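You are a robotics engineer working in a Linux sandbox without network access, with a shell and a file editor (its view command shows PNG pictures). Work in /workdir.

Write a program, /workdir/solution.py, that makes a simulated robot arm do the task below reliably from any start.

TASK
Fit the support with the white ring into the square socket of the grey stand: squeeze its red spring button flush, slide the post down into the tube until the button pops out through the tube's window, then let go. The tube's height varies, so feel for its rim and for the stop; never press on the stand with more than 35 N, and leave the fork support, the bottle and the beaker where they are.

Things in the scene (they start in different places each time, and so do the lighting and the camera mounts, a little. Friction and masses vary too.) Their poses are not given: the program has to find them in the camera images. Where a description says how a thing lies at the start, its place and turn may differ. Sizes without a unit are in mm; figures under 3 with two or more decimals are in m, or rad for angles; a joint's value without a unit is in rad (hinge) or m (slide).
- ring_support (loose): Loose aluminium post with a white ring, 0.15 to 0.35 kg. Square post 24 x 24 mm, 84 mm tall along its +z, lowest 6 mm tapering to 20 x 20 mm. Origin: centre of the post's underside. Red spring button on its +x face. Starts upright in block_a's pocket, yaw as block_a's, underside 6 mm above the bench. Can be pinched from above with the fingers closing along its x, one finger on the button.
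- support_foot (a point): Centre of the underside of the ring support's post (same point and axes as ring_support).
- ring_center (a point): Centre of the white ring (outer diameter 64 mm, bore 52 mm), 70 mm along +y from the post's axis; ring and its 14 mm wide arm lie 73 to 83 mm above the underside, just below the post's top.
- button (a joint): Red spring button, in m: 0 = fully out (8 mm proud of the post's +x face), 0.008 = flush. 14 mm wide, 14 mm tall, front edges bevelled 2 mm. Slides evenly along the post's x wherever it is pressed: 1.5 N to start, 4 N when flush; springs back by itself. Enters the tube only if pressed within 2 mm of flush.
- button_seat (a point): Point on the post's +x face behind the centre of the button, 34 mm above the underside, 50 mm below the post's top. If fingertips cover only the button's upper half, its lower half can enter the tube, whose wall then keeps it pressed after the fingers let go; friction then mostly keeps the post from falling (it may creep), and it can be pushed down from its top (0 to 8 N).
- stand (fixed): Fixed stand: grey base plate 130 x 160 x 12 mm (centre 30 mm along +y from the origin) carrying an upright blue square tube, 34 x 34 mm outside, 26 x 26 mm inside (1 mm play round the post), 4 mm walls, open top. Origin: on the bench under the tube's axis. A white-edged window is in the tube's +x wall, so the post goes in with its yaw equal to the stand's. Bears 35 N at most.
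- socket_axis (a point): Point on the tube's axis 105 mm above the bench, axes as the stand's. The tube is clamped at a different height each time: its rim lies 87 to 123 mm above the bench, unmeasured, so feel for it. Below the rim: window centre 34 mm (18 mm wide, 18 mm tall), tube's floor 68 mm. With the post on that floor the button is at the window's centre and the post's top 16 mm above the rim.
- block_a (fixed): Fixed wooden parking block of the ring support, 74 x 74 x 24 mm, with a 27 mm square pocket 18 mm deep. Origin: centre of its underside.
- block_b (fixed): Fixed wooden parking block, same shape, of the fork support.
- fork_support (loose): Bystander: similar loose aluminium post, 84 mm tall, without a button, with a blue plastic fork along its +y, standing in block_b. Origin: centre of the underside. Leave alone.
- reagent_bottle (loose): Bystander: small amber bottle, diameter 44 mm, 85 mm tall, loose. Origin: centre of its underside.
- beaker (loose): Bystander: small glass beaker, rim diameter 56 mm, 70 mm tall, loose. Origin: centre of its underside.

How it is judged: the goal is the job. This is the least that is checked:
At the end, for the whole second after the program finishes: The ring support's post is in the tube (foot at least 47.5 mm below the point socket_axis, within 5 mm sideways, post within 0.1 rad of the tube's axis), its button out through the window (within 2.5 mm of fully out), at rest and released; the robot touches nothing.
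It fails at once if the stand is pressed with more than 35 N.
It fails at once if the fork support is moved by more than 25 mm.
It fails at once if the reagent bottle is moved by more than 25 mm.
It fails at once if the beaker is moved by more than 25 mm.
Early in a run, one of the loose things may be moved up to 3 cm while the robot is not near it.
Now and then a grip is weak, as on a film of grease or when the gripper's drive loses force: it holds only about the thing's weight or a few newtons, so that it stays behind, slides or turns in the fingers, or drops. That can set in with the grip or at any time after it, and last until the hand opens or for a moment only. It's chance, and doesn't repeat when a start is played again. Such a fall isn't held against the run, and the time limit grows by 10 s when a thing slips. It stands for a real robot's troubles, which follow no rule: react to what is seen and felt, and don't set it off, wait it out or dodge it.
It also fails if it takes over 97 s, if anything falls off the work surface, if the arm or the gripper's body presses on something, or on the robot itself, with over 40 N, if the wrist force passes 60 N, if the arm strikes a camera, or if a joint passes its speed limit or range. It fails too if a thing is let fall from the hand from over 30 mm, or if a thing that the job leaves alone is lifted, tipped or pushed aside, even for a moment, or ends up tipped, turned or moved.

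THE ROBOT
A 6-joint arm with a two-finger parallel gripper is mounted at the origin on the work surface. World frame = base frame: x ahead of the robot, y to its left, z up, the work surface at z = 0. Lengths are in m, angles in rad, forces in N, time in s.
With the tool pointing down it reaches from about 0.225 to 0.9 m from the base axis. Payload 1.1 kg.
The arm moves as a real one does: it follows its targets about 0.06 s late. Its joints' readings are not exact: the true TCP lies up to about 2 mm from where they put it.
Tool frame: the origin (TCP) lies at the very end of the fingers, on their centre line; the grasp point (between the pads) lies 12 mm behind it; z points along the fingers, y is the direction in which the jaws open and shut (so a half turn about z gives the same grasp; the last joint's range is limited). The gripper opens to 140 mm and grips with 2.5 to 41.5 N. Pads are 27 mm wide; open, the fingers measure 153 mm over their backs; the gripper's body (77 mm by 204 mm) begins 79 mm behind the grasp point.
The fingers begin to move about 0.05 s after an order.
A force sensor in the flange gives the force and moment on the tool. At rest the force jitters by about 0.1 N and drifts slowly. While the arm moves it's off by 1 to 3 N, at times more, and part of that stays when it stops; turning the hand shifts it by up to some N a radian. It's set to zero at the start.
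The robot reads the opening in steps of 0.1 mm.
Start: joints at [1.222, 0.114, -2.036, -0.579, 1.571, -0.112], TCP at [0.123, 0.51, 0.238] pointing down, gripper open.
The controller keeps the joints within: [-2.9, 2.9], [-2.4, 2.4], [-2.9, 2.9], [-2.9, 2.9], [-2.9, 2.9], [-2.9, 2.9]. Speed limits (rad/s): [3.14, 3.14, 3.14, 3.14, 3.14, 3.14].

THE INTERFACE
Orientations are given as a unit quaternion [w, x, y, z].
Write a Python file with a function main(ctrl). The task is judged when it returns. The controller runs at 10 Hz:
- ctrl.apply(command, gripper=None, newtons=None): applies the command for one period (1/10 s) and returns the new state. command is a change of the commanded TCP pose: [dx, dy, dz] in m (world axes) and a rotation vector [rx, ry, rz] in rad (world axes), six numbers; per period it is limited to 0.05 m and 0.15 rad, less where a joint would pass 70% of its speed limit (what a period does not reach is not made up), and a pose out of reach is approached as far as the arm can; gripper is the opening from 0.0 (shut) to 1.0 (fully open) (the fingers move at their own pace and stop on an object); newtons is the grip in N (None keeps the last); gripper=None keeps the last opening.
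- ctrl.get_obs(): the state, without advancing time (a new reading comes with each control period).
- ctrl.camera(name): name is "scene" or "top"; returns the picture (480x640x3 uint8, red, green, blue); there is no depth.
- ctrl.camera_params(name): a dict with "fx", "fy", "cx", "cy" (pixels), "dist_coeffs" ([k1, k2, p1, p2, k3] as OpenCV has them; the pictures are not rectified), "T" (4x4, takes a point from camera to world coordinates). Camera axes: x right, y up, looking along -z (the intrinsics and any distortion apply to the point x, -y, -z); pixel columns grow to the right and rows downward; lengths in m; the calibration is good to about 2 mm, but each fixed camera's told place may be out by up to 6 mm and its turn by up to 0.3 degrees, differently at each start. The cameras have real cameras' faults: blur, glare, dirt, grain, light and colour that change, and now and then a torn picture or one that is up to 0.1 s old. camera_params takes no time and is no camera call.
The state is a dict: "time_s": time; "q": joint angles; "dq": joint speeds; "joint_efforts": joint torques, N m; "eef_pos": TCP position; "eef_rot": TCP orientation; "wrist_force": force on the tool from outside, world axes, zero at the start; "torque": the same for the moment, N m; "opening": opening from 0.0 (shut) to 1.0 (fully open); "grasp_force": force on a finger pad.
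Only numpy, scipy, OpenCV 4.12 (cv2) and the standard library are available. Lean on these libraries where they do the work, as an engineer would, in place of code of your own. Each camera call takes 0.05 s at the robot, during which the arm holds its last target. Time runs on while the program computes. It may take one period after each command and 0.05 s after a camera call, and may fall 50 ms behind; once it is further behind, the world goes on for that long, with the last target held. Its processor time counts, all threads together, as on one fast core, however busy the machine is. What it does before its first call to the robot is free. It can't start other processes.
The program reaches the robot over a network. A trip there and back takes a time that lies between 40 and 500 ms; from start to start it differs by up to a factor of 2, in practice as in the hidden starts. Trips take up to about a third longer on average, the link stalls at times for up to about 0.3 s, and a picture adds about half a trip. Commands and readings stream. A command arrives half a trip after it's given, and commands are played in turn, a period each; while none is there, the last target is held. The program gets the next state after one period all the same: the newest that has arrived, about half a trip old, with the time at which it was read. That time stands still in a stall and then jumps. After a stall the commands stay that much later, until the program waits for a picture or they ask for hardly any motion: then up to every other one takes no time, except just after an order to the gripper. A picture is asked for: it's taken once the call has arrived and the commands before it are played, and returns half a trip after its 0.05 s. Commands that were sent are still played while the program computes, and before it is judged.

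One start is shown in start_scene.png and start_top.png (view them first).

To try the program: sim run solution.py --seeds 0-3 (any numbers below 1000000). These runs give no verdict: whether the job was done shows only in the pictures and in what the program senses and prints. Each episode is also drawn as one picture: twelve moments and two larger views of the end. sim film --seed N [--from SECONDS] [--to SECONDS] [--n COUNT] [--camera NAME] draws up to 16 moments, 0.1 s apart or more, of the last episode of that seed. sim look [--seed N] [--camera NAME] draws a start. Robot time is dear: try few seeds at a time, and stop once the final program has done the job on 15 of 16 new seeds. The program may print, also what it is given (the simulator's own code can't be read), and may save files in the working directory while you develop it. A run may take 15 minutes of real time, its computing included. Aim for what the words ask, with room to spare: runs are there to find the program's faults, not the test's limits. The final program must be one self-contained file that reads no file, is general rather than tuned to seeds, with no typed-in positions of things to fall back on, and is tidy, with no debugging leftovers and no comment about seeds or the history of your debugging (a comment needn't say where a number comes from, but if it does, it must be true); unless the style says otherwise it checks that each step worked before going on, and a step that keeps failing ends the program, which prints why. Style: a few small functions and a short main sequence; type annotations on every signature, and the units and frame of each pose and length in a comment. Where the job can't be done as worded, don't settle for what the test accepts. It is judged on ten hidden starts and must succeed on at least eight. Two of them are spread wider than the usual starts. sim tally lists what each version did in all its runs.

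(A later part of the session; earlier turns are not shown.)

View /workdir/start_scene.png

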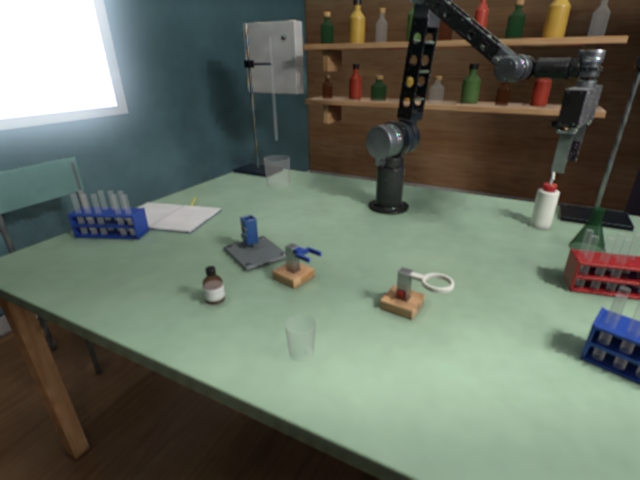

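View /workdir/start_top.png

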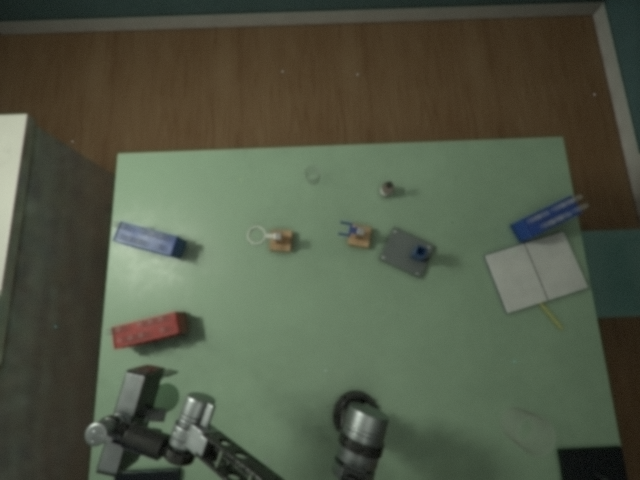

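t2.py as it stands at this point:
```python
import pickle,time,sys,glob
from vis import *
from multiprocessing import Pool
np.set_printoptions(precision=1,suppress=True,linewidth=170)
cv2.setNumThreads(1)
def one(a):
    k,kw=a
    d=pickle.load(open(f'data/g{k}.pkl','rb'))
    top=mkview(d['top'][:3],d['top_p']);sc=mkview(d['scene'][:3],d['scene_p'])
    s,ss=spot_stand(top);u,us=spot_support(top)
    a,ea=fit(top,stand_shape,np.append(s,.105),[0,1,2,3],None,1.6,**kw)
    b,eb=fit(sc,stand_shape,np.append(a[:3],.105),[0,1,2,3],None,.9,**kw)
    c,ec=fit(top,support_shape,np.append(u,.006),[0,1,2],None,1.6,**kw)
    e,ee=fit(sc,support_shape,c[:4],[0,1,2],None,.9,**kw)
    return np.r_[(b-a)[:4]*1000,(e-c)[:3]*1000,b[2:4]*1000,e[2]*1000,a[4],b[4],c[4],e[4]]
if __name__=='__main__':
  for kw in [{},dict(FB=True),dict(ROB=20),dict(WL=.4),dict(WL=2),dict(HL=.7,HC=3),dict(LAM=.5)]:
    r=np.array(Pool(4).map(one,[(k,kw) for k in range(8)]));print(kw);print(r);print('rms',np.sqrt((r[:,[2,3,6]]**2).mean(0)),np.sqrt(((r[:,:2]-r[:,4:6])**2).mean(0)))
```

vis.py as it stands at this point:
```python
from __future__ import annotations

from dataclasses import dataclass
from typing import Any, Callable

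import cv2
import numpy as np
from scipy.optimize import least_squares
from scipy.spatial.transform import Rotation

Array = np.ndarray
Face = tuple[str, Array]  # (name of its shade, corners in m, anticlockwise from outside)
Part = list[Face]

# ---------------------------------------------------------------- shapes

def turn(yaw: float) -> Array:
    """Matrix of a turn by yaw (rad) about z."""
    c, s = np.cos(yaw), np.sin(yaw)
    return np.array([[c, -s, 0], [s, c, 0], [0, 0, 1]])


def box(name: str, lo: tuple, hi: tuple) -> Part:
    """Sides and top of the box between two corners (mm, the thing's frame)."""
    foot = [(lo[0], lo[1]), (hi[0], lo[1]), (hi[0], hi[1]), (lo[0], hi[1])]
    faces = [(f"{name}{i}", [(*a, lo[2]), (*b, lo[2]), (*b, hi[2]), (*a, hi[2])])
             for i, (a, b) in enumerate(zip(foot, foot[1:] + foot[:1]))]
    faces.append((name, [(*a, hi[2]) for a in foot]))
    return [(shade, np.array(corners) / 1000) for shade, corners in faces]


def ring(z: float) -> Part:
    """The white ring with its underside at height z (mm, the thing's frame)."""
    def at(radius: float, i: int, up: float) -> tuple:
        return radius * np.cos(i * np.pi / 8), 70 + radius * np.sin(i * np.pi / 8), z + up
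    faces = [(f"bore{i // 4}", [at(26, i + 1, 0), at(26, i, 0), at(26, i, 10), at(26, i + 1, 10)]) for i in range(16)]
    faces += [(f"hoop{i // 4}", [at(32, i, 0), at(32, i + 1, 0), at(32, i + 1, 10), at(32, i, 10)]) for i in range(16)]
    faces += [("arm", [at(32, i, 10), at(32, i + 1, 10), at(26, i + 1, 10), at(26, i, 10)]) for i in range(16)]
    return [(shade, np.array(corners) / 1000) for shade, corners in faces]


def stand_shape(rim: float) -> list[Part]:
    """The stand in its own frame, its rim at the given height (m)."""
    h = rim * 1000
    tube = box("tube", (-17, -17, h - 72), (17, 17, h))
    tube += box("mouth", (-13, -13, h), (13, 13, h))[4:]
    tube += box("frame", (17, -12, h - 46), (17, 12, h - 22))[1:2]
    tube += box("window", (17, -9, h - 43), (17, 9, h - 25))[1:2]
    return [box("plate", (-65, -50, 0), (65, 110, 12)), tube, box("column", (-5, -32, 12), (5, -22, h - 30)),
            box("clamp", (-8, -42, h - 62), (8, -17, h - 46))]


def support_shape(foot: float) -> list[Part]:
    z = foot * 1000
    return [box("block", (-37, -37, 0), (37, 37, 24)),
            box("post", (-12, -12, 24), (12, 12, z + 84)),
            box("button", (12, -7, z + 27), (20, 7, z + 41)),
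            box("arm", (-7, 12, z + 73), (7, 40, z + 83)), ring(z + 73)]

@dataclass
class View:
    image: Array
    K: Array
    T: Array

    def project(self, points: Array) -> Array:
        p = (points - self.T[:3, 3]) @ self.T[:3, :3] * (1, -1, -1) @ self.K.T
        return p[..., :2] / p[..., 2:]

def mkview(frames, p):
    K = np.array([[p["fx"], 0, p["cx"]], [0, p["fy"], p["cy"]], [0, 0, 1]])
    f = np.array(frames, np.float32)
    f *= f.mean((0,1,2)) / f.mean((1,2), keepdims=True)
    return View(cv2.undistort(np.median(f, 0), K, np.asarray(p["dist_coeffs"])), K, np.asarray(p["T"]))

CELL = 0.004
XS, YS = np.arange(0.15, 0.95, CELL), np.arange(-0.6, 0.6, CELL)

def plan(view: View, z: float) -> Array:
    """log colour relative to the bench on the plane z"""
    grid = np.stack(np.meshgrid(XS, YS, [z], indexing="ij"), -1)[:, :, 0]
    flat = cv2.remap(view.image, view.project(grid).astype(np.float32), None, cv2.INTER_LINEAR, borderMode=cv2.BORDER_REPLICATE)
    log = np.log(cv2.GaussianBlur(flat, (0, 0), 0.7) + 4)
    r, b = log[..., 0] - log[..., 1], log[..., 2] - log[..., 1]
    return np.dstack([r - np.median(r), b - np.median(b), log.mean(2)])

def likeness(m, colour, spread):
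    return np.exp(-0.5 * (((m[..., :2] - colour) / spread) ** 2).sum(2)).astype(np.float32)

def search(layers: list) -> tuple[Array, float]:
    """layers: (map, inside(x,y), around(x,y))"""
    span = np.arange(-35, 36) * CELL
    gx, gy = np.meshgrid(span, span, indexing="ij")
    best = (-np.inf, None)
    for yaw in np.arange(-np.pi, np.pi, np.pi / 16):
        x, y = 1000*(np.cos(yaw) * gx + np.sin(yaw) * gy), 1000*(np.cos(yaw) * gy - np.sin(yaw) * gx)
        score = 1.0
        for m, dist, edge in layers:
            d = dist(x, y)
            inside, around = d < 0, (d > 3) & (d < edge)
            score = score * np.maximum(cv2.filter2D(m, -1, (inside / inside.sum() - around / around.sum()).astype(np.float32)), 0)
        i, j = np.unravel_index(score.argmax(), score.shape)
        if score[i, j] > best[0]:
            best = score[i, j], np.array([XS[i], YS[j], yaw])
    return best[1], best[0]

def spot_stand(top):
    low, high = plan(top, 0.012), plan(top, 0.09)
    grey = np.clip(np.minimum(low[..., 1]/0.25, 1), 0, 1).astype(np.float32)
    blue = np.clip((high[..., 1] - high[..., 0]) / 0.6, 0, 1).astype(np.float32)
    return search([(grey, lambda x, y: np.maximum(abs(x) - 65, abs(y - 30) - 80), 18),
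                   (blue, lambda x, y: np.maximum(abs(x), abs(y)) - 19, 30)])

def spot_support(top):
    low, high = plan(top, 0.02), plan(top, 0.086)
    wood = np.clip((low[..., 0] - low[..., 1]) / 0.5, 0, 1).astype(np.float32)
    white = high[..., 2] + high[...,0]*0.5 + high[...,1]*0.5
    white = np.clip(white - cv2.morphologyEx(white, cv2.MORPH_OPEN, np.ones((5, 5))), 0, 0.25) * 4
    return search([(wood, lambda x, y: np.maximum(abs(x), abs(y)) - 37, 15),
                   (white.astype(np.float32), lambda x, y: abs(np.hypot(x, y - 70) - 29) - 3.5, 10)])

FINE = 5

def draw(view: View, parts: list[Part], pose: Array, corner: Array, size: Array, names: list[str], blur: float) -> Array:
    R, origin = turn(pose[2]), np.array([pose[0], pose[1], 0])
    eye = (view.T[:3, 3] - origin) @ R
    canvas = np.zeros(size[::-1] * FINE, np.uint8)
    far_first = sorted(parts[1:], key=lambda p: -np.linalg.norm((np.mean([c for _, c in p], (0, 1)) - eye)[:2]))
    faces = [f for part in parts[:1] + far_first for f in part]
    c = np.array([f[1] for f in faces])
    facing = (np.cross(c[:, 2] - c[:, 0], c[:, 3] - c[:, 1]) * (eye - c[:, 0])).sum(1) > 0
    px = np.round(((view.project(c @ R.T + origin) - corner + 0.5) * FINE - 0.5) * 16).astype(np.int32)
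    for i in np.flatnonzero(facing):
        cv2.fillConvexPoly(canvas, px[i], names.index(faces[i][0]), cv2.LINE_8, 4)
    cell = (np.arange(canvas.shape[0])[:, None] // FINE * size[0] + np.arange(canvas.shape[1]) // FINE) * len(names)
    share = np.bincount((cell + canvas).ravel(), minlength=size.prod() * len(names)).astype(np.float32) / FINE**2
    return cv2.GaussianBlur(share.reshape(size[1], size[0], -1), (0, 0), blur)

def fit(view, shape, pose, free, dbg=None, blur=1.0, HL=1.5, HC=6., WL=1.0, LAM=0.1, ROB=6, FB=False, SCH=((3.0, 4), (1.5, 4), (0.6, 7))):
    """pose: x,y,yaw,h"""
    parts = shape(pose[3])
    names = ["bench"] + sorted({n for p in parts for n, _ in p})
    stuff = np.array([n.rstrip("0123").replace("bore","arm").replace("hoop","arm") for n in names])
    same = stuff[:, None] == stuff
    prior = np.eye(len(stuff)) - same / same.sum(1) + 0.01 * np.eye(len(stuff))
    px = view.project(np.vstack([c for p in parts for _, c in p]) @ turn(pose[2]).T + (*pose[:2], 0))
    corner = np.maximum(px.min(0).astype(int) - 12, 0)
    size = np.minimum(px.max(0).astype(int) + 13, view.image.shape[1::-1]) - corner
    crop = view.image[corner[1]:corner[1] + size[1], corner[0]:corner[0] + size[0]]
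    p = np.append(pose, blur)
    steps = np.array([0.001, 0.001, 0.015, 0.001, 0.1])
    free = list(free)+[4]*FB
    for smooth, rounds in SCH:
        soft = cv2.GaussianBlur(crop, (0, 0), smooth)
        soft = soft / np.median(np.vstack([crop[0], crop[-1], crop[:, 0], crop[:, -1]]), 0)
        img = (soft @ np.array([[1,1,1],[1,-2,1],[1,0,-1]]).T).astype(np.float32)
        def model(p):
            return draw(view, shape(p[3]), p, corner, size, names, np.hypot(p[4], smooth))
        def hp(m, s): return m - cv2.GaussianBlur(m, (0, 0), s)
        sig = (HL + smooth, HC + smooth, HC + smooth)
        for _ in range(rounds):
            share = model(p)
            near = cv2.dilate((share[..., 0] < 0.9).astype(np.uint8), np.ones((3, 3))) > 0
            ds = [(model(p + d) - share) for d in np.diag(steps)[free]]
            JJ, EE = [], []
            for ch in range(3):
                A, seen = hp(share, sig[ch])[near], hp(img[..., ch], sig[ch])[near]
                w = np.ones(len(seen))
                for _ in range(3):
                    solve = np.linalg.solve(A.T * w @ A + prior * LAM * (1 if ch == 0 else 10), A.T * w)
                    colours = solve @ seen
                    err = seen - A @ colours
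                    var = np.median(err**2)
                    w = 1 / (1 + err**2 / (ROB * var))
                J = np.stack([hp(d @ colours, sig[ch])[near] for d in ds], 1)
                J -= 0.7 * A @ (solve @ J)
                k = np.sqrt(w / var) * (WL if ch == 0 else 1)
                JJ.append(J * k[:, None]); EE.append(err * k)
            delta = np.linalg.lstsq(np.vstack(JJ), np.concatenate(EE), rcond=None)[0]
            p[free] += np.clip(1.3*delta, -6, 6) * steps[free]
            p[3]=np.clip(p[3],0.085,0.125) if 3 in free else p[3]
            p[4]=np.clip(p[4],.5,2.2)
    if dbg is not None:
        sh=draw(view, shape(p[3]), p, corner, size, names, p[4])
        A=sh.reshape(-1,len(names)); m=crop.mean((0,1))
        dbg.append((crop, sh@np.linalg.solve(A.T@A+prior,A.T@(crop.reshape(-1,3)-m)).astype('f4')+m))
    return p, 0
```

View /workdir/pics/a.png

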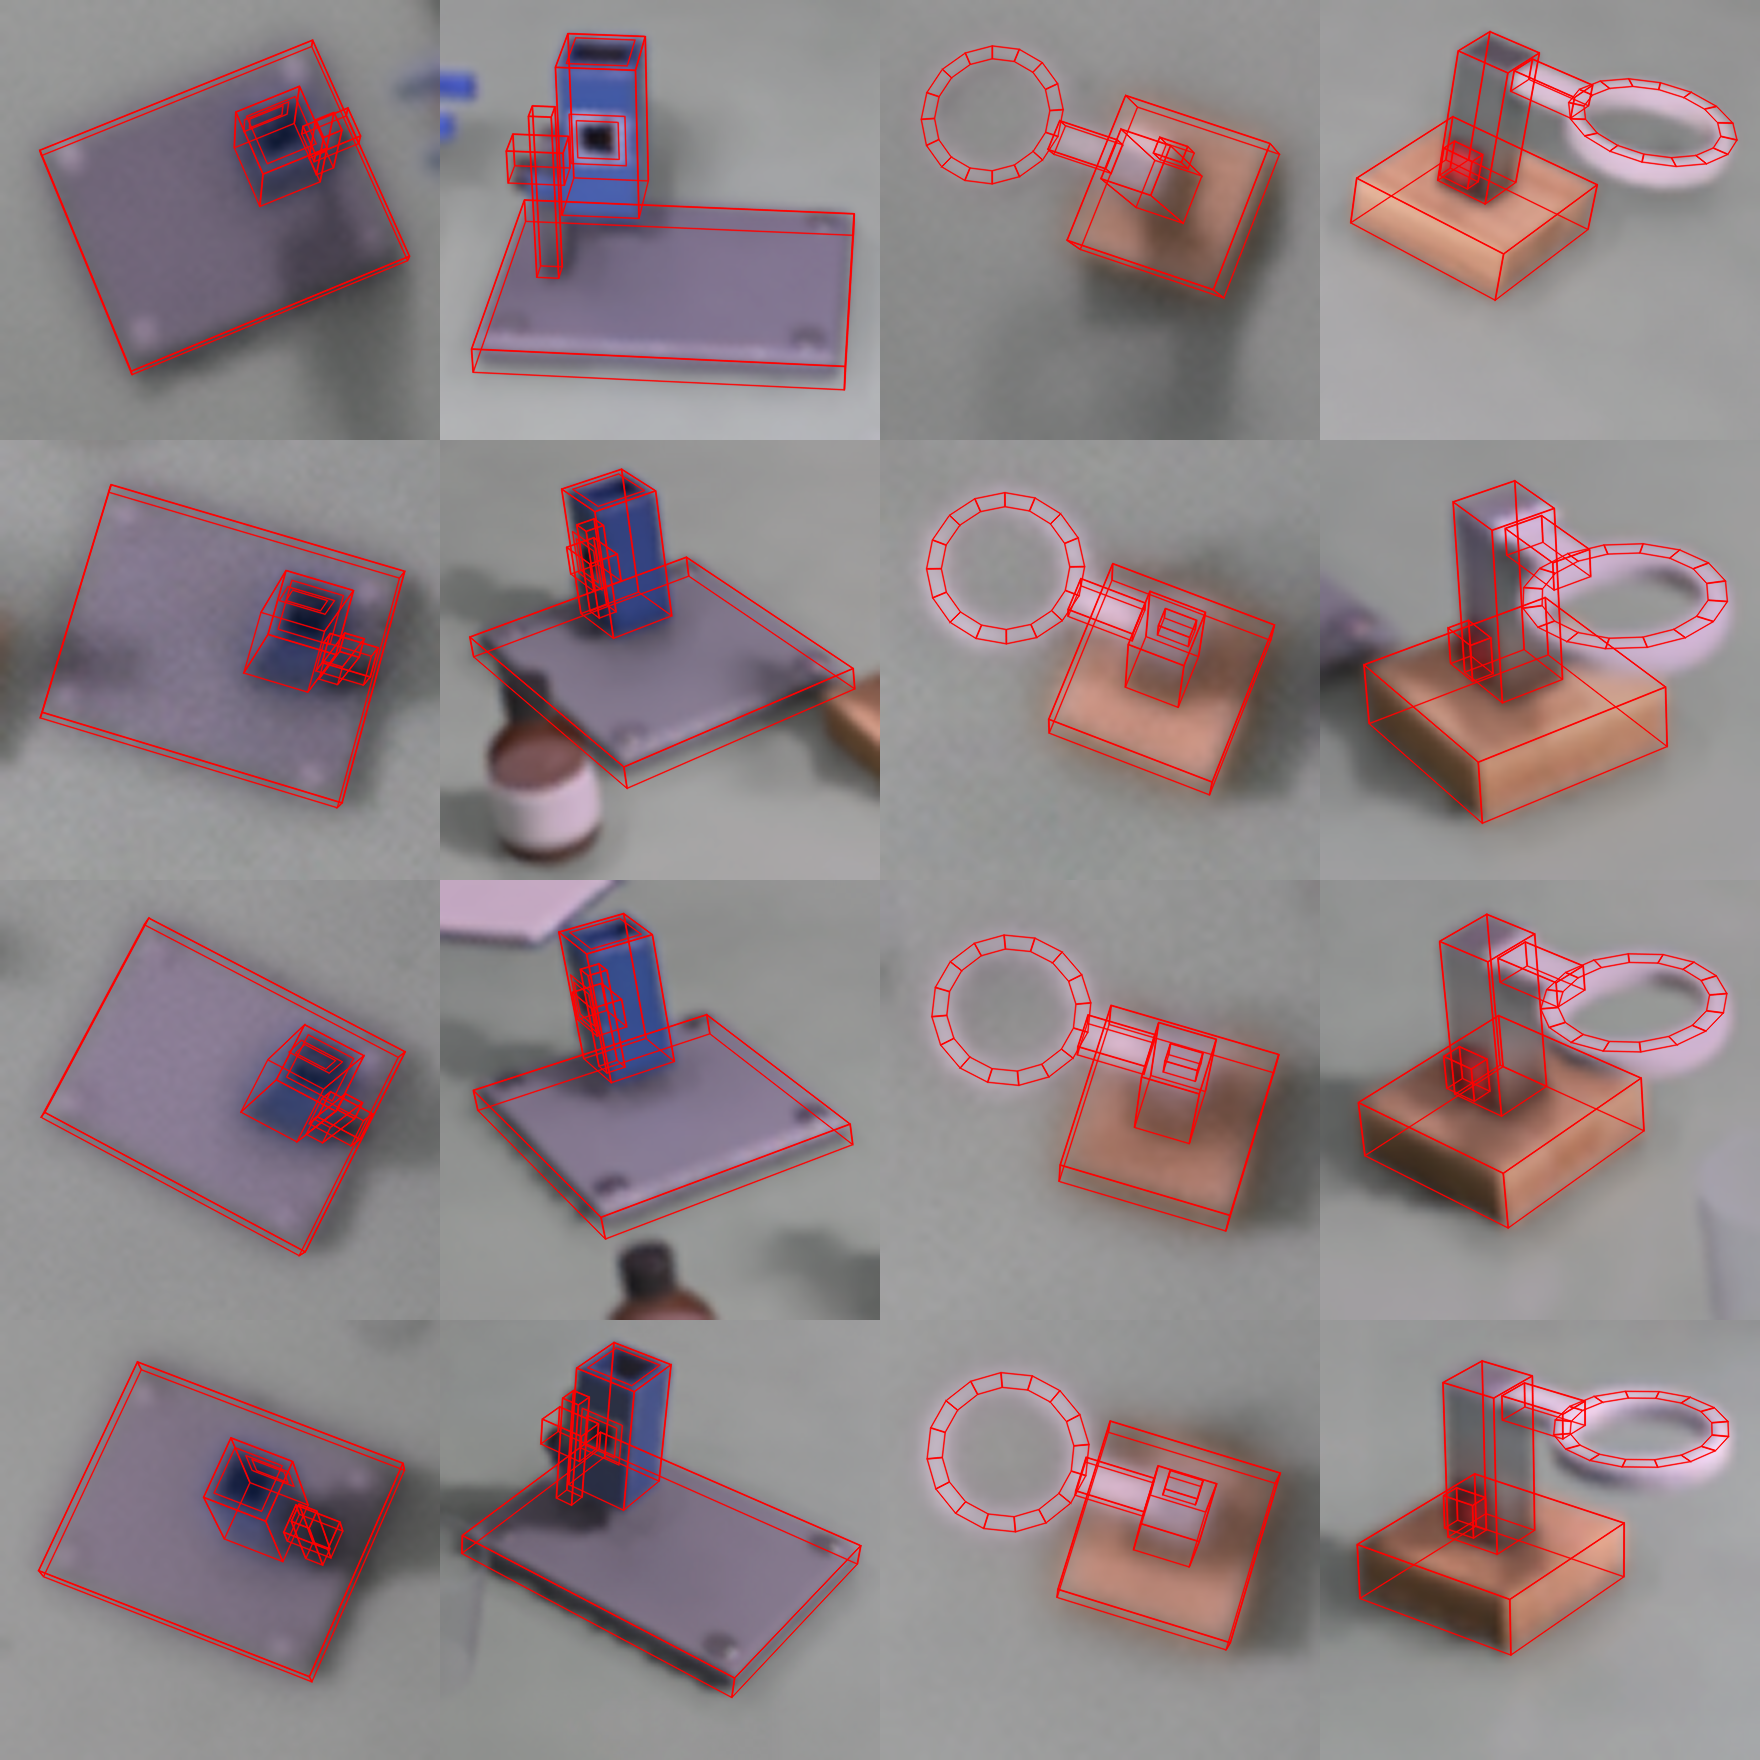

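```bash
cd /workdir; sed -i 's/box("plate", (-65, -50, 0), (65, 110, 12))/box("plate", (-65, -50, PL[0]), (65, 110, PL[1]))/; s/^FINE = 5/FINE = 5\nPL=[0,12]/; s/(-8, -42, h - 62), (8, -17, h - 46)/(-8, -40, h - 66), (8, -17, h - 52)/' vis.py
python3 - <<'E'
t=open('t2.py').read()
t=t.replace("k,kw=a\n","k,kw=a; kw=dict(kw); PL[:]=kw.pop('PL')\n").replace("1.6,**","1.8,**").replace(".9,**","1.1,**")
i=t.index("for kw in ");j=t.index(":\n",i)
t=t[:i]+"for kw in [dict(PL=p) for p in [(3,12),(5,12),(7,12),(0,6)]]+[dict(PL=(5,12),WL=.4),dict(PL=(5,12),WL=2)]"+t[j:]
t=t.replace(",a[4],b[4],c[4],e[4]","")
open('t2.py','w').write(t)
E
OMP_NUM_THREADS=1 OPENBLAS_NUM_THREADS=1 python3 t2.py
```

```text
{'PL': (3, 12)}
[[ -10.3   -1.3    9.5   -0.2  -13.4   -5.7   31.1 -469.2  114.5   91.3]
 [  20.1   -1.7   19.5    0.4    9.9   -8.3  -19.2  369.4  124.2 -382.4]
 [   4.6    5.4    6.1   -4.5    2.8    3.7   10.1   32.8  113.1 -247.1]
 [   4.5   12.4   -0.7   -2.9   -2.8    5.6   -2.4 -399.3   93.2 -473.6]
 [  10.2   -0.2   24.2   -1.7    0.4   -2.8   29.9 -407.9   99.5 -188.9]
 [   8.9    3.1   -0.5   -5.8    5.3    0.5   12.4 -150.   110.4   31.9]
 [   2.9   -1.9    5.8   -8.4   -0.2   -5.8   12.3 -239.2   90.  -483.7]
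 [   2.4    3.9   -5.8   -4.1   -3.1    2.8    6.3 -291.2  107.1 -193.7]]
rms [12.   4.4 18.3] [6.3 4.2]
{'PL': (5, 12)}
[[ -10.1   -1.2   -4.1   -0.8  -13.4   -5.7   31.1 -471.   114.8   91.3]
 [  20.9   -1.4   20.6   -0.3    9.9   -8.3  -19.2  369.7  124.7 -382.4]
 [   5.3    5.9    4.2   -3.4    2.8    3.7   10.1   29.6  113.6 -247.1]
 [   5.4   13.2   -1.9   -2.2   -2.8    5.6   -2.4 -399.6   94.  -473.6]
 [  10.3    0.5   16.1   -0.     0.4   -2.8   29.9 -408.2   99.8 -188.9]
 [   9.6    3.1    5.3   -5.2    5.3    0.5   12.4 -148.3  110.8   31.9]
 [   4.7   -1.8    7.7   -6.4   -0.2   -5.8   12.3 -238.6   91.  -483.7]
 [   2.1    3.6  -14.9   -1.2   -3.1    2.8    6.3 -290.9  107.4 -193.7]]
rms [11.3  3.3 18.3] [6.8 4.6]
{'PL': (7, 12)}
[[  -9.3   -1.2   11.2    1.   -13.4   -5.7   31.1 -467.9  115.3   91.3]
 [  22.2   -0.6   23.1    0.     9.9   -8.3  -19.2  369.4  125.  -382.4]
 [   6.3    6.6    0.5   -2.6    2.8    3.7   10.1   26.5  114.1 -247.1]
 [   5.6   13.7   -7.6   -2.2   -2.8    5.6   -2.4 -407.2   94.1 -473.6]
 [  11.5    1.5   26.3    0.1    0.4   -2.8   29.9 -406.4  100.5 -188.9]
 [  10.2    2.9    6.4   -2.9    5.3    0.5   12.4 -143.3  111.5   31.9]
 [   6.1   -1.8    7.7   -4.5   -0.2   -5.8   12.3 -238.3   91.8 -483.7]
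 [   3.6    4.2   -0.2   -3.2   -3.1    2.8    6.3 -288.4  107.9 -193.7]]
rms [13.7  2.5 18.3] [7.8 4.9]
{'PL': (0, 6)}
[[ -17.    -3.5   10.8    1.8  -13.4   -5.7   31.1 -463.5  111.1   91.3]
 [  10.6   -6.1   15.4    0.8    9.9   -8.3  -19.2  366.6  119.5 -382.4]
 [  -2.9    1.4    2.7   -5.     2.8    3.7   10.1   27.   109.2 -247.1]
 [  -3.9    8.8   -5.4    2.7   -2.8    5.6   -2.4 -400.6   88.8 -473.6]
 [   0.3   -6.6   15.8   -0.7    0.4   -2.8   29.9 -414.8   93.6 -188.9]
 [   0.9    0.2    4.9   -2.9    5.3    0.5   12.4 -144.8  106.2   31.9]
 [  -4.9   -4.2    5.6   -4.9   -0.2   -5.8   12.3 -240.5   86.2 -483.7]
 [  -7.2    0.4  -13.9    2.    -3.1    2.8    6.3 -288.6  102.9 -193.7]]
rms [10.5  3.  18.3] [3.7 2.4]
{'PL': (5, 12), 'WL': 0.4}
[[ -10.1   -1.5    5.2    0.7  -14.5   -5.8   26.8 -465.7  114.5   91.9]
 [  18.6   -2.4    7.7   -0.2    9.5   -8.7  -22.8  362.1  123.6 -383.6]
 [   6.8    6.3   11.2   -4.5    2.2    3.7   12.5   37.4  114.2 -243.4]
 [   5.5   13.    10.    -3.7   -3.1    5.8    3.9 -385.2   94.1 -471.2]
 [   7.6   -2.1   16.9   -1.8   -0.4   -2.6   25.6 -407.6   98.  -186.8]
 [   9.9    2.8    7.    -3.5    4.8    0.    17.2 -143.4  111.1   37.4]
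 [   4.9   -1.9   18.1   -9.1   -1.    -5.5   -5.8 -227.5   91.1 -498.9]
 [   2.2    3.6   -3.4   -3.1   -3.8    2.7    5.8 -289.3  106.9 -194.7]]
rms [11.1  4.2 17.4] [6.7 4.2]
{'PL': (5, 12), 'WL': 2}
[[ -10.2   -1.3   -9.6    0.6  -11.7   -5.3   46.7 -475.5  115.1  103.3]
 [  20.9   -1.4   16.     5.5   11.    -6.9  -15.2  373.9  125.  -380.3]
 [   5.2    6.3    2.3   -3.3    3.9    3.8   13.4   24.8  113.4 -247.7]
 [   4.9   14.3  -10.9    1.6   -0.8    5.8    7.2 -412.2   93.3 -468.7]
 [   9.9    0.9    1.5    0.8    2.1   -2.9   38.  -419.6   99.7 -185.1]
 [   9.4    3.1   -5.8   -3.1    6.8    0.7   27.1 -150.9  111.    34.3]
 [   4.9   -0.4   10.6    6.1    0.7   -6.6   24.8 -243.9  103.3 -480.3]
 [   1.6    3.9  -31.6    2.3   -1.9    2.8   13.2 -289.3  108.1 -188.8]]
rms [14.2  3.5 26.5] [5.4 4.8]
```

```bash
cd /workdir; sed -i 's/^PL=\[0,12\]/PL=[0,8]/; s/(-5, -32, 12)/(-5, -32, 8)/' vis.py
cat > e1_body.py <<'E'

np.set_printoptions(precision=2,suppress=True,linewidth=170)
def down(yaw):
    return Rotation.from_matrix(turn(yaw) @ np.array([[0,1,0],[1,0,0],[0,0,-1]]))
class Arm:
    def __init__(s,c):
        s.c=c;s.o=c.get_obs();s.p=s.o['eef_pos'].copy();s.r=Rotation.from_quat(s.o['eef_rot'],scalar_first=True);s.log=False
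    def step(s,d=np.zeros(3),r=np.zeros(3),g=None,n=None):
        s.o=s.c.apply(np.r_[d,r],None if g is None else g/.14,n);s.p=s.p+d;s.r=Rotation.from_rotvec(r)*s.r
        if s.log:
            o=s.o;print(f"{o['time_s']:.2f}",(s.p-s.O)@s.R*1000,(o['eef_pos']-s.O)@s.R*1000,'F',o['wrist_force']@s.R,'M',o['torque']@s.R*100,f"op {o['opening']*140:.1f} gf {o['grasp_force']:.1f}")
    def wait(s,k,g=None,n=None):
        for i in range(k): s.step(g=g,n=n)
    def move(s,p,yaw,v=.3,g=None):
        d=p-s.p;r=(down(yaw)*s.r.inv()).as_rotvec()
        n=int(max(np.linalg.norm(d)/v,np.linalg.norm(r)/1.0,.2)*15)+1
        u=np.linspace(0,1,n+1);u=np.diff(3*u*u-2*u**3)
        for k in u: s.step(d*k,r*k,g)
def main(c):
    top=mkview([c.camera('top') for i in range(3)],c.camera_params('top'));sc=mkview([c.camera('scene') for i in range(3)],c.camera_params('scene'))
    s,_=spot_stand(top)
    a,_=fit(top,stand_shape,np.append(s,.105),[0,1,2,3],None,1.8)
    b,_=fit(sc,stand_shape,np.append(a[:3],.105),[0,1,2,3],None,1.1)
    print(a*1000,b*1000)
    xy=.65*a[:2]+.35*b[:2];yaw=(a[2]+b[2])/2;h=b[3]
    A=Arm(c);A.O=np.r_[xy,h];A.R=turn(yaw);print(A.o['time_s'])
    A.move(np.r_[xy,.2],yaw,g=.026);print(A.o['q'],A.o['time_s'])
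    A.log=True
    A.move(np.r_[xy,h+.008],yaw);A.wait(6)
    f0=A.o['wrist_force'].copy()
    for i in range(50):
        A.step(np.array([0,0,-.0004]))
        if A.o['wrist_force'][2]-f0[2]>3: break
    A.wait(6);z=A.o['eef_pos'][2]
    A.move(np.r_[xy,z+.005],yaw);A.wait(6,g=.06,n=5)
    A.move(np.r_[xy,z-.012],yaw,v=.05);A.wait(5)
    A.wait(14,g=0,n=5)
    A.wait(6,g=.06)
    A.log=False
    A.move(np.r_[xy,z+.01],yaw);A.move(np.r_[xy,z+.01],yaw-np.pi/2);print(A.o['q'])
    A.move(np.r_[xy,z-.012],yaw-np.pi/2,v=.05);A.log=True;A.wait(5)
    A.wait(14,g=0,n=5)
    A.wait(6,g=.06)
E
cat vis.py e1_body.py > e1.py; sim run e1.py --seeds 0-0
```

```text
seed 0: ran (22.48 s, 1.57 s of it while the program computed)
  peaks (forces smoothed over 0.04 s; joint_speed as a share of its limit): {'wrist_N': 11.27, 'joint_speed': 0.32}
  printed:
    [ 632.56  351.9  -471.07  110.47 1800.  ] [ 616.32  349.27 -471.14  111.25 1100.  ]
    3.6417
    [ 0.44  0.53 -1.56 -0.52  1.57 -0.66] 6.3417
    6.44 [-0.    0.   80.35] [-6.75 -1.1  89.8 ] F [ 0.93  0.44 -0.72] M [ 1.68 -7.03 -0.39] op 26.0 gf 0.0
    6.55 [-0.    0.   60.32] [-1.25  0.17 89.42] F [ 1.02 -0.31 -0.41] M [ 0.32 -6.31 -0.  ] op 26.0 gf 0.0
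    6.63 [-0.    0.   36.42] [ 0.04  0.62 88.98] F [0.51 0.13 0.79] M [-1.08 -2.66 -0.6 ] op 26.0 gf 0.0
    6.75 [-0.   0.  16.4] [ 1.07  1.98 80.22] F [1.13 0.34 2.07] M [ 1.55 -3.24 -0.97] op 26.0 gf 0.0
    6.85 [-0.  0.  8.] [ 0.8   1.64 58.84] F [2.19 0.94 1.4 ] M [ 2.34 -3.47 -1.71] op 26.0 gf 0.0
    6.92 [-0.  0.  8.] [ 0.4   1.13 41.68] F [-0.06 -0.1   0.31] M [ 2.13 -3.23 -0.06] op 26.0 gf 0.0
    7.03 [-0.  0.  8.] [-0.42  0.08 16.04] F [ 2.47 -0.37 -1.6 ] M [ 1.58 -6.02 -1.28] op 26.0 gf 0.0
    7.15 [-0.  0.  8.] [-0.63 -0.18  6.37] F [ 0.79  0.42 -0.62] M [ 1.43 -2.78 -1.35] op 26.0 gf 0.0
    7.22 [-0.  0.  8.] [-0.37  0.16  7.12] F [ 1.03  0.75 -0.4 ] M [ 1.88 -2.97 -2.09] op 26.0 gf 0.0
    7.35 [-0.  0.  8.] [-0.1  0.5  8.7] F [ 1.6   0.52 -0.09] M [-0.57 -6.56 -1.29] op 26.0 gf 0.0
    7.42 [-0.  0.  8.] [-0.03  0.59  8.97] F [ 1.34  0.06 -0.93] M [-0.43 -5.19 -0.61] op 26.0 gf 0.0
    7.55 [-0.   0.   7.6] [-0.    0.62  9.01] F [ 1.53  0.11 -0.39] M [ 0.19 -6.27 -0.65] op 26.0 gf 0.0
    7.62 [-0.   0.   7.2] [0.01 0.64 9.04] F [ 1.54  0.25 -1.12] M [ 1.38 -6.98  1.34] op 26.0 gf 0.0
    7.75 [-0.   0.   6.8] [0.07 0.71 9.1 ] F [ 1.5   0.32 -0.95] M [ 0.8  -6.99 -1.26] op 26.0 gf 0.0
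    7.84 [-0.   0.   6.4] [0.19 0.87 9.24] F [ 1.83  0.51 -0.47] M [ 1.67 -6.59 -0.19] op 26.0 gf 0.0
    7.93 [-0.  0.  6.] [0.3  1.01 9.34] F [ 1.95  0.89 -0.66] M [ 2.27 -7.55 -0.88] op 26.0 gf 0.0
    8.03 [-0.   0.   5.6] [0.36 1.08 8.89] F [ 1.59  0.19 -0.44] M [ 0.79 -6.47 -0.36] op 26.0 gf 0.0
    8.15 [-0.   0.   5.2] [0.39 1.11 8.03] F [ 1.32  0.79 -0.1 ] M [ 1.67 -5.29 -0.72] op 26.0 gf 0.0
    8.22 [-0.   0.   4.8] [0.41 1.15 7.58] F [1.38 0.29 0.26] M [ 1.17 -5.14 -1.05] op 26.0 gf 0.0
    8.35 [-0.   0.   4.4] [0.33 1.04 6.8 ] F [ 1.17 -0.39  0.83] M [-1.27 -4.26 -0.1 ] op 26.0 gf 0.0
    8.44 [-0.  0.  4.] [0.2  0.88 6.17] F [ 0.62 -0.04  0.29] M [-0.55 -3.04 -0.88] op 26.0 gf 0.0
    8.54 [-0.   0.   3.6] [0.13 0.79 5.63] F [1.34 0.55 0.25] M [ 0.89 -3.32 -0.25] op 26.0 gf 0.0
    8.64 [-0.   0.   3.2] [0.09 0.74 5.16] F [ 1.   -0.12  0.05] M [ 0.34 -3.78 -0.72] op 26.0 gf 0.0
    8.74 [-0.   0.   2.8] [0.07 0.71 4.73] F [1.17 0.1  0.2 ] M [-0.   -5.06 -1.71] op 26.0 gf 0.0
    8.85 [-0.   0.   2.4] [0.05 0.7  4.27] F [ 1.12  0.49 -0.13] M [ 1.68 -3.64 -1.14] op 26.0 gf 0.0
    8.93 [-0.  0.  2.] [0.05 0.68 3.92] F [ 0.69  0.1  -0.07] M [ 0.3  -2.95 -0.13] op 26.0 gf 0.0
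    9.03 [-0.   0.   1.6] [0.04 0.68 3.55] F [ 1.04 -0.22  0.2 ] M [-1.74 -4.1  -0.14] op 26.0 gf 0.0
    9.14 [-0.   0.   1.2] [0.04 0.68 3.07] F [0.88 0.1  0.28] M [-0.49 -3.52 -0.32] op 26.0 gf 0.0
    9.23 [-0.   0.   0.8] [-0.08  0.75  2.71] F [ 0.79 -0.24  0.16] M [-0.49 -2.91  0.13] op 26.0 gf 0.0
    9.34 [-0.   0.   0.4] [-0.15  0.8   2.27] F [1.33 0.35 0.31] M [ 1.18 -3.74 -0.8 ] op 26.0 gf 0.0
    9.45 [-0.  0.  0.] [-0.15  0.8   1.84] F [1.05 0.08 0.01] M [-0.2  -4.57  0.13] op 26.0 gf 0.0
    9.53 [-0.   0.  -0.4] [-0.15  0.8   1.5 ] F [ 1.74  0.04 -0.38] M [-0.33 -4.69 -0.47] op 26.0 gf 0.0
    9.64 [-0.   0.  -0.8] [-0.15  0.8   1.07] F [ 1.76 -0.25  0.04] M [-1.09 -4.01 -0.94] op 26.0 gf 0.0
    9.75 [-0.   0.  -1.2] [-0.16  0.8   0.64] F [ 1.32 -0.85 -0.01] M [-1.92 -5.77  1.01] op 26.0 gf 0.0
    9.84 [-0.   0.  -1.6] [-0.16  0.8   0.27] F [ 1.69 -0.44  0.51] M [-1.14 -5.37 -0.84] op 26.0 gf 0.0
    9.95 [-0.  0. -2.] [-0.15  0.8  -0.16] F [ 1.51 -0.36  0.78] M [-2.63 -3.7  -0.12] op 26.0 gf 0.0
    10.03 [-0.   0.  -2.4] [-0.16  0.8  -0.5 ] F [ 1.2  -0.31  0.03] M [-1.94 -2.96 -0.21] op 26.0 gf 0.0
    10.12 [-0.   0.  -2.8] [-0.16  0.8  -0.87] F [1.19 0.38 0.29] M [ 0.25 -4.65 -0.29] op 26.0 gf 0.0
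    10.23 [-0.   0.  -3.2] [-0.12  0.85 -1.06] F [ 0.36 -1.47  2.5 ] M [-32.6   17.52  -1.48] op 26.0 gf 1.1
    10.33 [-0.   0.  -3.2] [-0.09  0.88 -1.09] F [-0.73 -2.94  4.69] M [-65.62  42.09  -3.  ] op 26.0 gf 2.2
    10.44 [-0.   0.  -3.2] [-0.07  0.9  -1.11] F [-2.48 -4.82  7.93] M [-108.42   71.61   -4.8 ] op 26.0 gf 3.6
    10.55 [-0.   0.  -3.2] [-0.06  0.91 -1.12] F [-2.99 -5.54  8.85] M [-127.6    84.43   -5.33] op 26.0 gf 4.2
    10.64 [-0.   0.  -3.2] [-0.06  0.92 -1.12] F [-3.25 -6.06  8.69] M [-127.24   85.07   -5.19] op 26.0 gf 4.3
    10.75 [-0.   0.  -3.2] [-0.06  0.92 -1.12] F [-3.55 -5.79  8.81] M [-128.03   86.15   -5.25] op 26.0 gf 4.2
    10.83 [-0.   0.  -3.2] [-0.06  0.92 -1.12] F [-3.12 -5.95  8.95] M [-128.66   85.67   -5.17] op 26.0 gf 4.2
    10.93 [-0.    0.   -2.09] [-0.06  0.92 -1.12] F [-2.86 -5.89  8.76] M [-127.62   85.72   -5.39] op 26.0 gf 4.3
    11.03 [-0.    0.    0.34] [-0.06  0.92 -1.12] F [-3.16 -5.98  9.  ] M [-128.47   85.99   -5.78] op 26.0 gf 4.3
    11.13 [-0.    0.    2.77] [-0.06  0.92 -1.12] F [-2.69 -6.12  8.68] M [-127.55   85.96   -5.97] op 26.0 gf 4.3
    11.25 [-0.    0.    3.88] [-0.11  0.86 -1.05] F [ 0.85 -0.73  1.94] M [-15.68   6.43   0.47] op 26.0 gf 0.8
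    11.33 [-0.    0.    3.88] [-0.65  0.17 -0.89] F [ 0.76 -0.34 -0.63] M [-1.27 -4.43  0.07] op 26.0 gf 0.0
    11.45 [-0.    0.    3.88] [-0.62  0.21  1.92] F [ 1.14  0.13 -0.92] M [ 0.61 -5.38 -0.78] op 26.0 gf 0.0
    11.54 [-0.    0.    3.88] [-0.27  0.65  3.93] F [ 1.26  0.46 -0.47] M [ 1.68 -4.02 -1.49] op 26.8 gf 0.0
    11.62 [-0.    0.    3.88] [-0.21  0.73  4.29] F [ 0.88  0.52 -0.01] M [ 1.6  -3.95 -0.4 ] op 39.4 gf 0.0
    11.74 [-0.    0.    3.88] [-0.25  0.68  4.24] F [ 1.15  0.58 -0.5 ] M [ 2.24 -4.12 -0.16] op 57.4 gf 0.0
    11.84 [-0.    0.    3.88] [-0.27  0.66  4.23] F [ 1.2   0.37 -0.48] M [ 2.16 -4.97 -0.58] op 59.7 gf 0.0
    11.93 [-0.    0.    2.62] [-0.23  0.7   4.29] F [ 1.6   0.81 -0.45] M [ 2.36 -4.97 -0.23] op 59.9 gf 0.0
    12.04 [-0.    0.   -0.53] [-0.15  0.8   4.54] F [ 1.37  0.45 -0.53] M [ 1.59 -6.22 -1.35] op 59.9 gf 0.0
    12.13 [-0.    0.   -4.62] [-0.14  0.81  4.6 ] F [ 1.25  0.39 -0.91] M [ 1.06 -5.57 -0.32] op 59.9 gf 0.0
    12.23 [-0.    0.   -8.72] [0.01 1.01 4.5 ] F [ 1.09  0.62 -0.09] M [ 0.05 -4.46 -0.76] op 59.9 gf 0.0
    12.35 [ -0.     0.   -11.86] [0.52 1.66 1.47] F [0.9  0.91 0.44] M [ 1.36 -0.83 -0.85] op 59.9 gf 0.0
    12.45 [ -0.     0.   -13.12] [ 0.14  1.18 -3.88] F [0.59 0.19 0.14] M [ 1.58 -5.53 -1.4 ] op 59.9 gf 0.0
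    12.54 [ -0.     0.   -13.12] [-0.13  0.83 -8.4 ] F [ 1.22  0.66 -0.09] M [ 1.19 -4.54 -1.26] op 59.9 gf 0.0
    12.64 [ -0.     0.   -13.12] [ -0.25   0.69 -11.69] F [0.89 0.53 0.02] M [ 2.19 -5.04 -0.87] op 59.9 gf 0.0
    12.75 [ -0.     0.   -13.12] [ -0.23   0.7  -12.76] F [0.96 0.35 0.06] M [ 3.01 -3.49 -1.95] op 59.9 gf 0.0
    12.85 [ -0.     0.   -13.12] [ -0.19   0.76 -12.71] F [1.16 0.66 0.02] M [ 3.72 -4.3  -1.47] op 59.9 gf 0.0
    12.94 [ -0.     0.   -13.12] [ -0.19   0.75 -12.71] F [ 1.35  0.68 -0.05] M [ 1.65 -6.41 -1.19] op 59.9 gf 0.0
    13.03 [ -0.     0.   -13.12] [ -0.2    0.75 -12.71] F [ 1.5   0.41 -0.14] M [ 1.38 -5.04 -0.58] op 59.9 gf 0.0
    13.14 [ -0.     0.   -13.12] [ -0.19   0.75 -12.71] F [1.6  0.8  0.12] M [ 1.98 -5.45 -1.11] op 59.9 gf 0.0
    13.24 [ -0.     0.   -13.12] [ -0.19   0.75 -12.71] F [1.41 0.61 0.06] M [ 2.77 -4.04 -1.41] op 59.2 gf 0.0
    13.34 [ -0.     0.   -13.12] [ -0.19   0.75 -12.71] F [1.18 0.77 0.04] M [ 1.78 -5.13 -1.58] op 43.2 gf 0.0
    13.43 [ -0.     0.   -13.12] [  0.73   0.59 -12.54] F [ 4.81  3.41 -6.32] M [ 66.36 -83.25  -5.42] op 34.2 gf 5.0
    13.54 [ -0.     0.   -13.12] [  0.72   0.6  -12.55] F [ 5.1   2.82 -5.55] M [ 53.92 -92.77  -4.95] op 34.2 gf 5.0
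    13.64 [ -0.     0.   -13.12] [  0.72   0.6  -12.55] F [ 5.42  2.87 -5.88] M [ 54.08 -89.42  -4.01] op 34.2 gf 5.0
    13.73 [ -0.     0.   -13.12] [  0.72   0.6  -12.55] F [ 5.41  3.26 -5.34] M [ 54.63 -90.93  -5.88] op 34.2 gf 5.0
    13.82 [ -0.     0.   -13.12] [  0.72   0.6  -12.55] F [ 5.25  3.07 -5.42] M [ 54.03 -91.4   -4.63] op 34.2 gf 5.0
    13.93 [ -0.     0.   -13.12] [  0.72   0.6  -12.55] F [ 5.18  3.41 -5.27] M [ 54.21 -90.55  -5.22] op 34.2 gf 5.0
    14.03 [ -0.     0.   -13.12] [  0.72   0.6  -12.55] F [ 5.04  3.15 -5.43] M [ 54.84 -90.32  -4.7 ] op 34.2 gf 5.0
    14.14 [ -0.     0.   -13.12] [  0.72   0.6  -12.55] F [ 5.36  3.03 -5.99] M [ 54.   -90.64  -5.03] op 34.2 gf 5.0
    14.23 [ -0.     0.   -13.12] [  0.72   0.6  -12.55] F [ 5.32  2.88 -5.32] M [ 52.98 -90.05  -4.93] op 34.2 gf 5.0
    14.33 [ -0.     0.   -13.12] [  0.72   0.6  -12.55] F [ 5.25  3.08 -5.64] M [ 54.94 -91.07  -5.11] op 34.2 gf 5.0
    14.45 [ -0.     0.   -13.12] [  0.72   0.6  -12.55] F [ 5.07  2.78 -5.49] M [ 54.35 -90.55  -5.32] op 34.2 gf 5.0
    14.54 [ -0.     0.   -13.12] [  0.72   0.6  -12.55] F [ 5.26  2.88 -5.61] M [ 55.46 -90.95  -4.89] op 34.2 gf 5.0
    14.65 [ -0.     0.   -13.12] [  0.46   0.8  -12.41] F [ 0.23 -0.14 -0.2 ] M [-1.67  0.71 -1.12] op 35.8 gf 0.0
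    14.74 [ -0.     0.   -13.12] [  0.38   0.87 -12.38] F [ 0.93  0.41 -0.63] M [ 1.61 -4.79 -0.66] op 51.1 gf 0.0
    14.84 [ -0.     0.   -13.12] [  0.33   0.87 -12.39] F [ 0.74  0.3  -0.59] M [ 2.14 -3.08 -0.99] op 59.0 gf 0.0
    14.94 [ -0.     0.   -13.12] [  0.37   0.88 -12.3 ] F [ 1.1   0.08 -0.44] M [ 0.72 -4.28 -0.19] op 59.9 gf 0.0
    [ 0.43  0.65 -1.59 -0.68  1.57  0.83]
    18.54 [ -0.     0.   -13.12] [-0.17  0.67 -8.6 ] F [ 7.96 -5.6   0.64] M [-19.19 -29.9   -9.26] op 59.9 gf 0.0
    18.63 [ -0.     0.   -13.12] [ -0.19   0.63 -11.49] F [ 7.72 -5.63 -1.23] M [-20.62 -26.83  -8.73] op 59.9 gf 0.0
    18.72 [ -0.     0.   -13.12] [ -0.21   0.61 -12.68] F [ 7.42 -6.03 -0.31] M [-23.25 -27.41  -8.79] op 59.9 gf 0.0
    18.83 [ -0.     0.   -13.12] [ -0.14   0.69 -12.74] F [ 7.23 -5.86 -0.36] M [-22.35 -25.99  -8.35] op 59.9 gf 0.0
    18.93 [ -0.     0.   -13.12] [ -0.14   0.7  -12.73] F [ 7.64 -6.04 -0.36] M [-22.61 -28.93  -8.43] op 59.9 gf 0.0
    19.04 [ -0.     0.   -13.12] [ -0.14   0.69 -12.74] F [ 7.79 -6.13 -0.64] M [-22.43 -28.61  -8.42] op 59.9 gf 0.0
    19.15 [ -0.     0.   -13.12] [ -0.14   0.69 -12.73] F [ 8.21 -5.8  -0.43] M [-23.32 -27.47  -9.12] op 59.9 gf 0.0
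    19.25 [ -0.     0.   -13.12] [ -0.14   0.69 -12.73] F [ 7.87 -5.79 -0.34] M [-20.56 -28.36  -9.66] op 59.2 gf 0.0
    19.33 [ -0.     0.   -13.12] [ -0.14   0.69 -12.73] F [ 7.53 -5.98 -0.85] M [-21.85 -27.7   -9.44] op 46.5 gf 0.0
    19.44 [ -0.     0.   -13.12] [  0.05  -0.7  -13.03] F [  4.91 -15.46   6.29] M [-236.47   30.06  -25.18] op 34.4 gf 5.0
    19.53 [ -0.     0.   -13.12] [  0.02  -0.81 -13.01] F [  7.6  -12.51   3.13] M [-170.5   -21.8   -23.18] op 34.2 gf 5.0
    19.64 [ -0.     0.   -13.12] [  0.02  -0.81 -13.01] F [  7.44 -12.2    3.55] M [-171.44  -21.03  -22.93] op 34.2 gf 5.0
    19.74 [ -0.     0.   -13.12] [  0.02  -0.82 -13.01] F [  7.59 -12.7    3.46] M [-169.95  -20.93  -23.3 ] op 34.2 gf 5.0
    19.84 [ -0.     0.   -13.12] [  0.02  -0.81 -13.01] F [  7.8  -12.04   3.37] M [-171.28  -21.93  -22.51] op 34.2 gf 5.0
    19.93 [ -0.     0.   -13.12] [  0.02  -0.81 -13.01] F [  7.45 -12.13   2.98] M [-171.15  -20.8   -22.84] op 34.2 gf 5.0
    20.04 [ -0.     0.   -13.12] [  0.02  -0.81 -13.01] F [  7.61 -12.39   3.7 ] M [-170.97  -21.56  -23.76] op 34.2 gf 5.0
    20.13 [ -0.     0.   -13.12] [  0.02  -0.81 -13.01] F [  7.5  -12.42   3.58] M [-170.1   -20.25  -23.07] op 34.2 gf 5.0
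    20.24 [ -0.     0.   -13.12] [  0.02  -0.81 -13.01] F [  7.66 -12.34   3.71] M [-169.78  -20.6   -22.82] op 34.2 gf 5.0
    20.34 [ -0.     0.   -13.12] [  0.02  -0.81 -13.01] F [  8.02 -12.51   3.57] M [-170.07  -20.8   -22.98] op 34.2 gf 5.0
    20.44 [ -0.     0.   -13.12] [  0.02  -0.81 -13.01] F [  7.83 -12.08   3.38] M [-170.64  -22.01  -22.75] op 34.2 gf 5.0
    20.55 [ -0.     0.   -13.12] [  0.02  -0.81 -13.01] F [  7.63 -12.48   3.25] M [-170.85  -21.36  -23.64] op 34.2 gf 5.0
    20.62 [ -0.     0.   -13.12] [  0.02  -0.81 -13.01] F [  7.52 -12.12   3.32] M [-171.51  -22.1   -22.98] op 34.2 gf 5.0
    20.73 [ -0.     0.   -13.12] [ -0.49   0.18 -12.71] F [ 7.85 -5.21  0.07] M [-20.12 -28.58  -9.11] op 47.7 gf 0.0
    20.83 [ -0.     0.   -13.12] [ -0.38   0.32 -12.55] F [ 8.1  -5.86  0.74] M [-20.04 -28.68  -8.73] op 58.4 gf 0.0
    20.94 [ -0.     0.   -13.12] [ -0.21   0.53 -12.3 ] F [ 8.01 -6.06 -0.27] M [-21.05 -28.39  -9.17] op 59.8 gf 0.0
seed 0 drawn, picture: /workdir/pics/film_9_0.png
1 run
```

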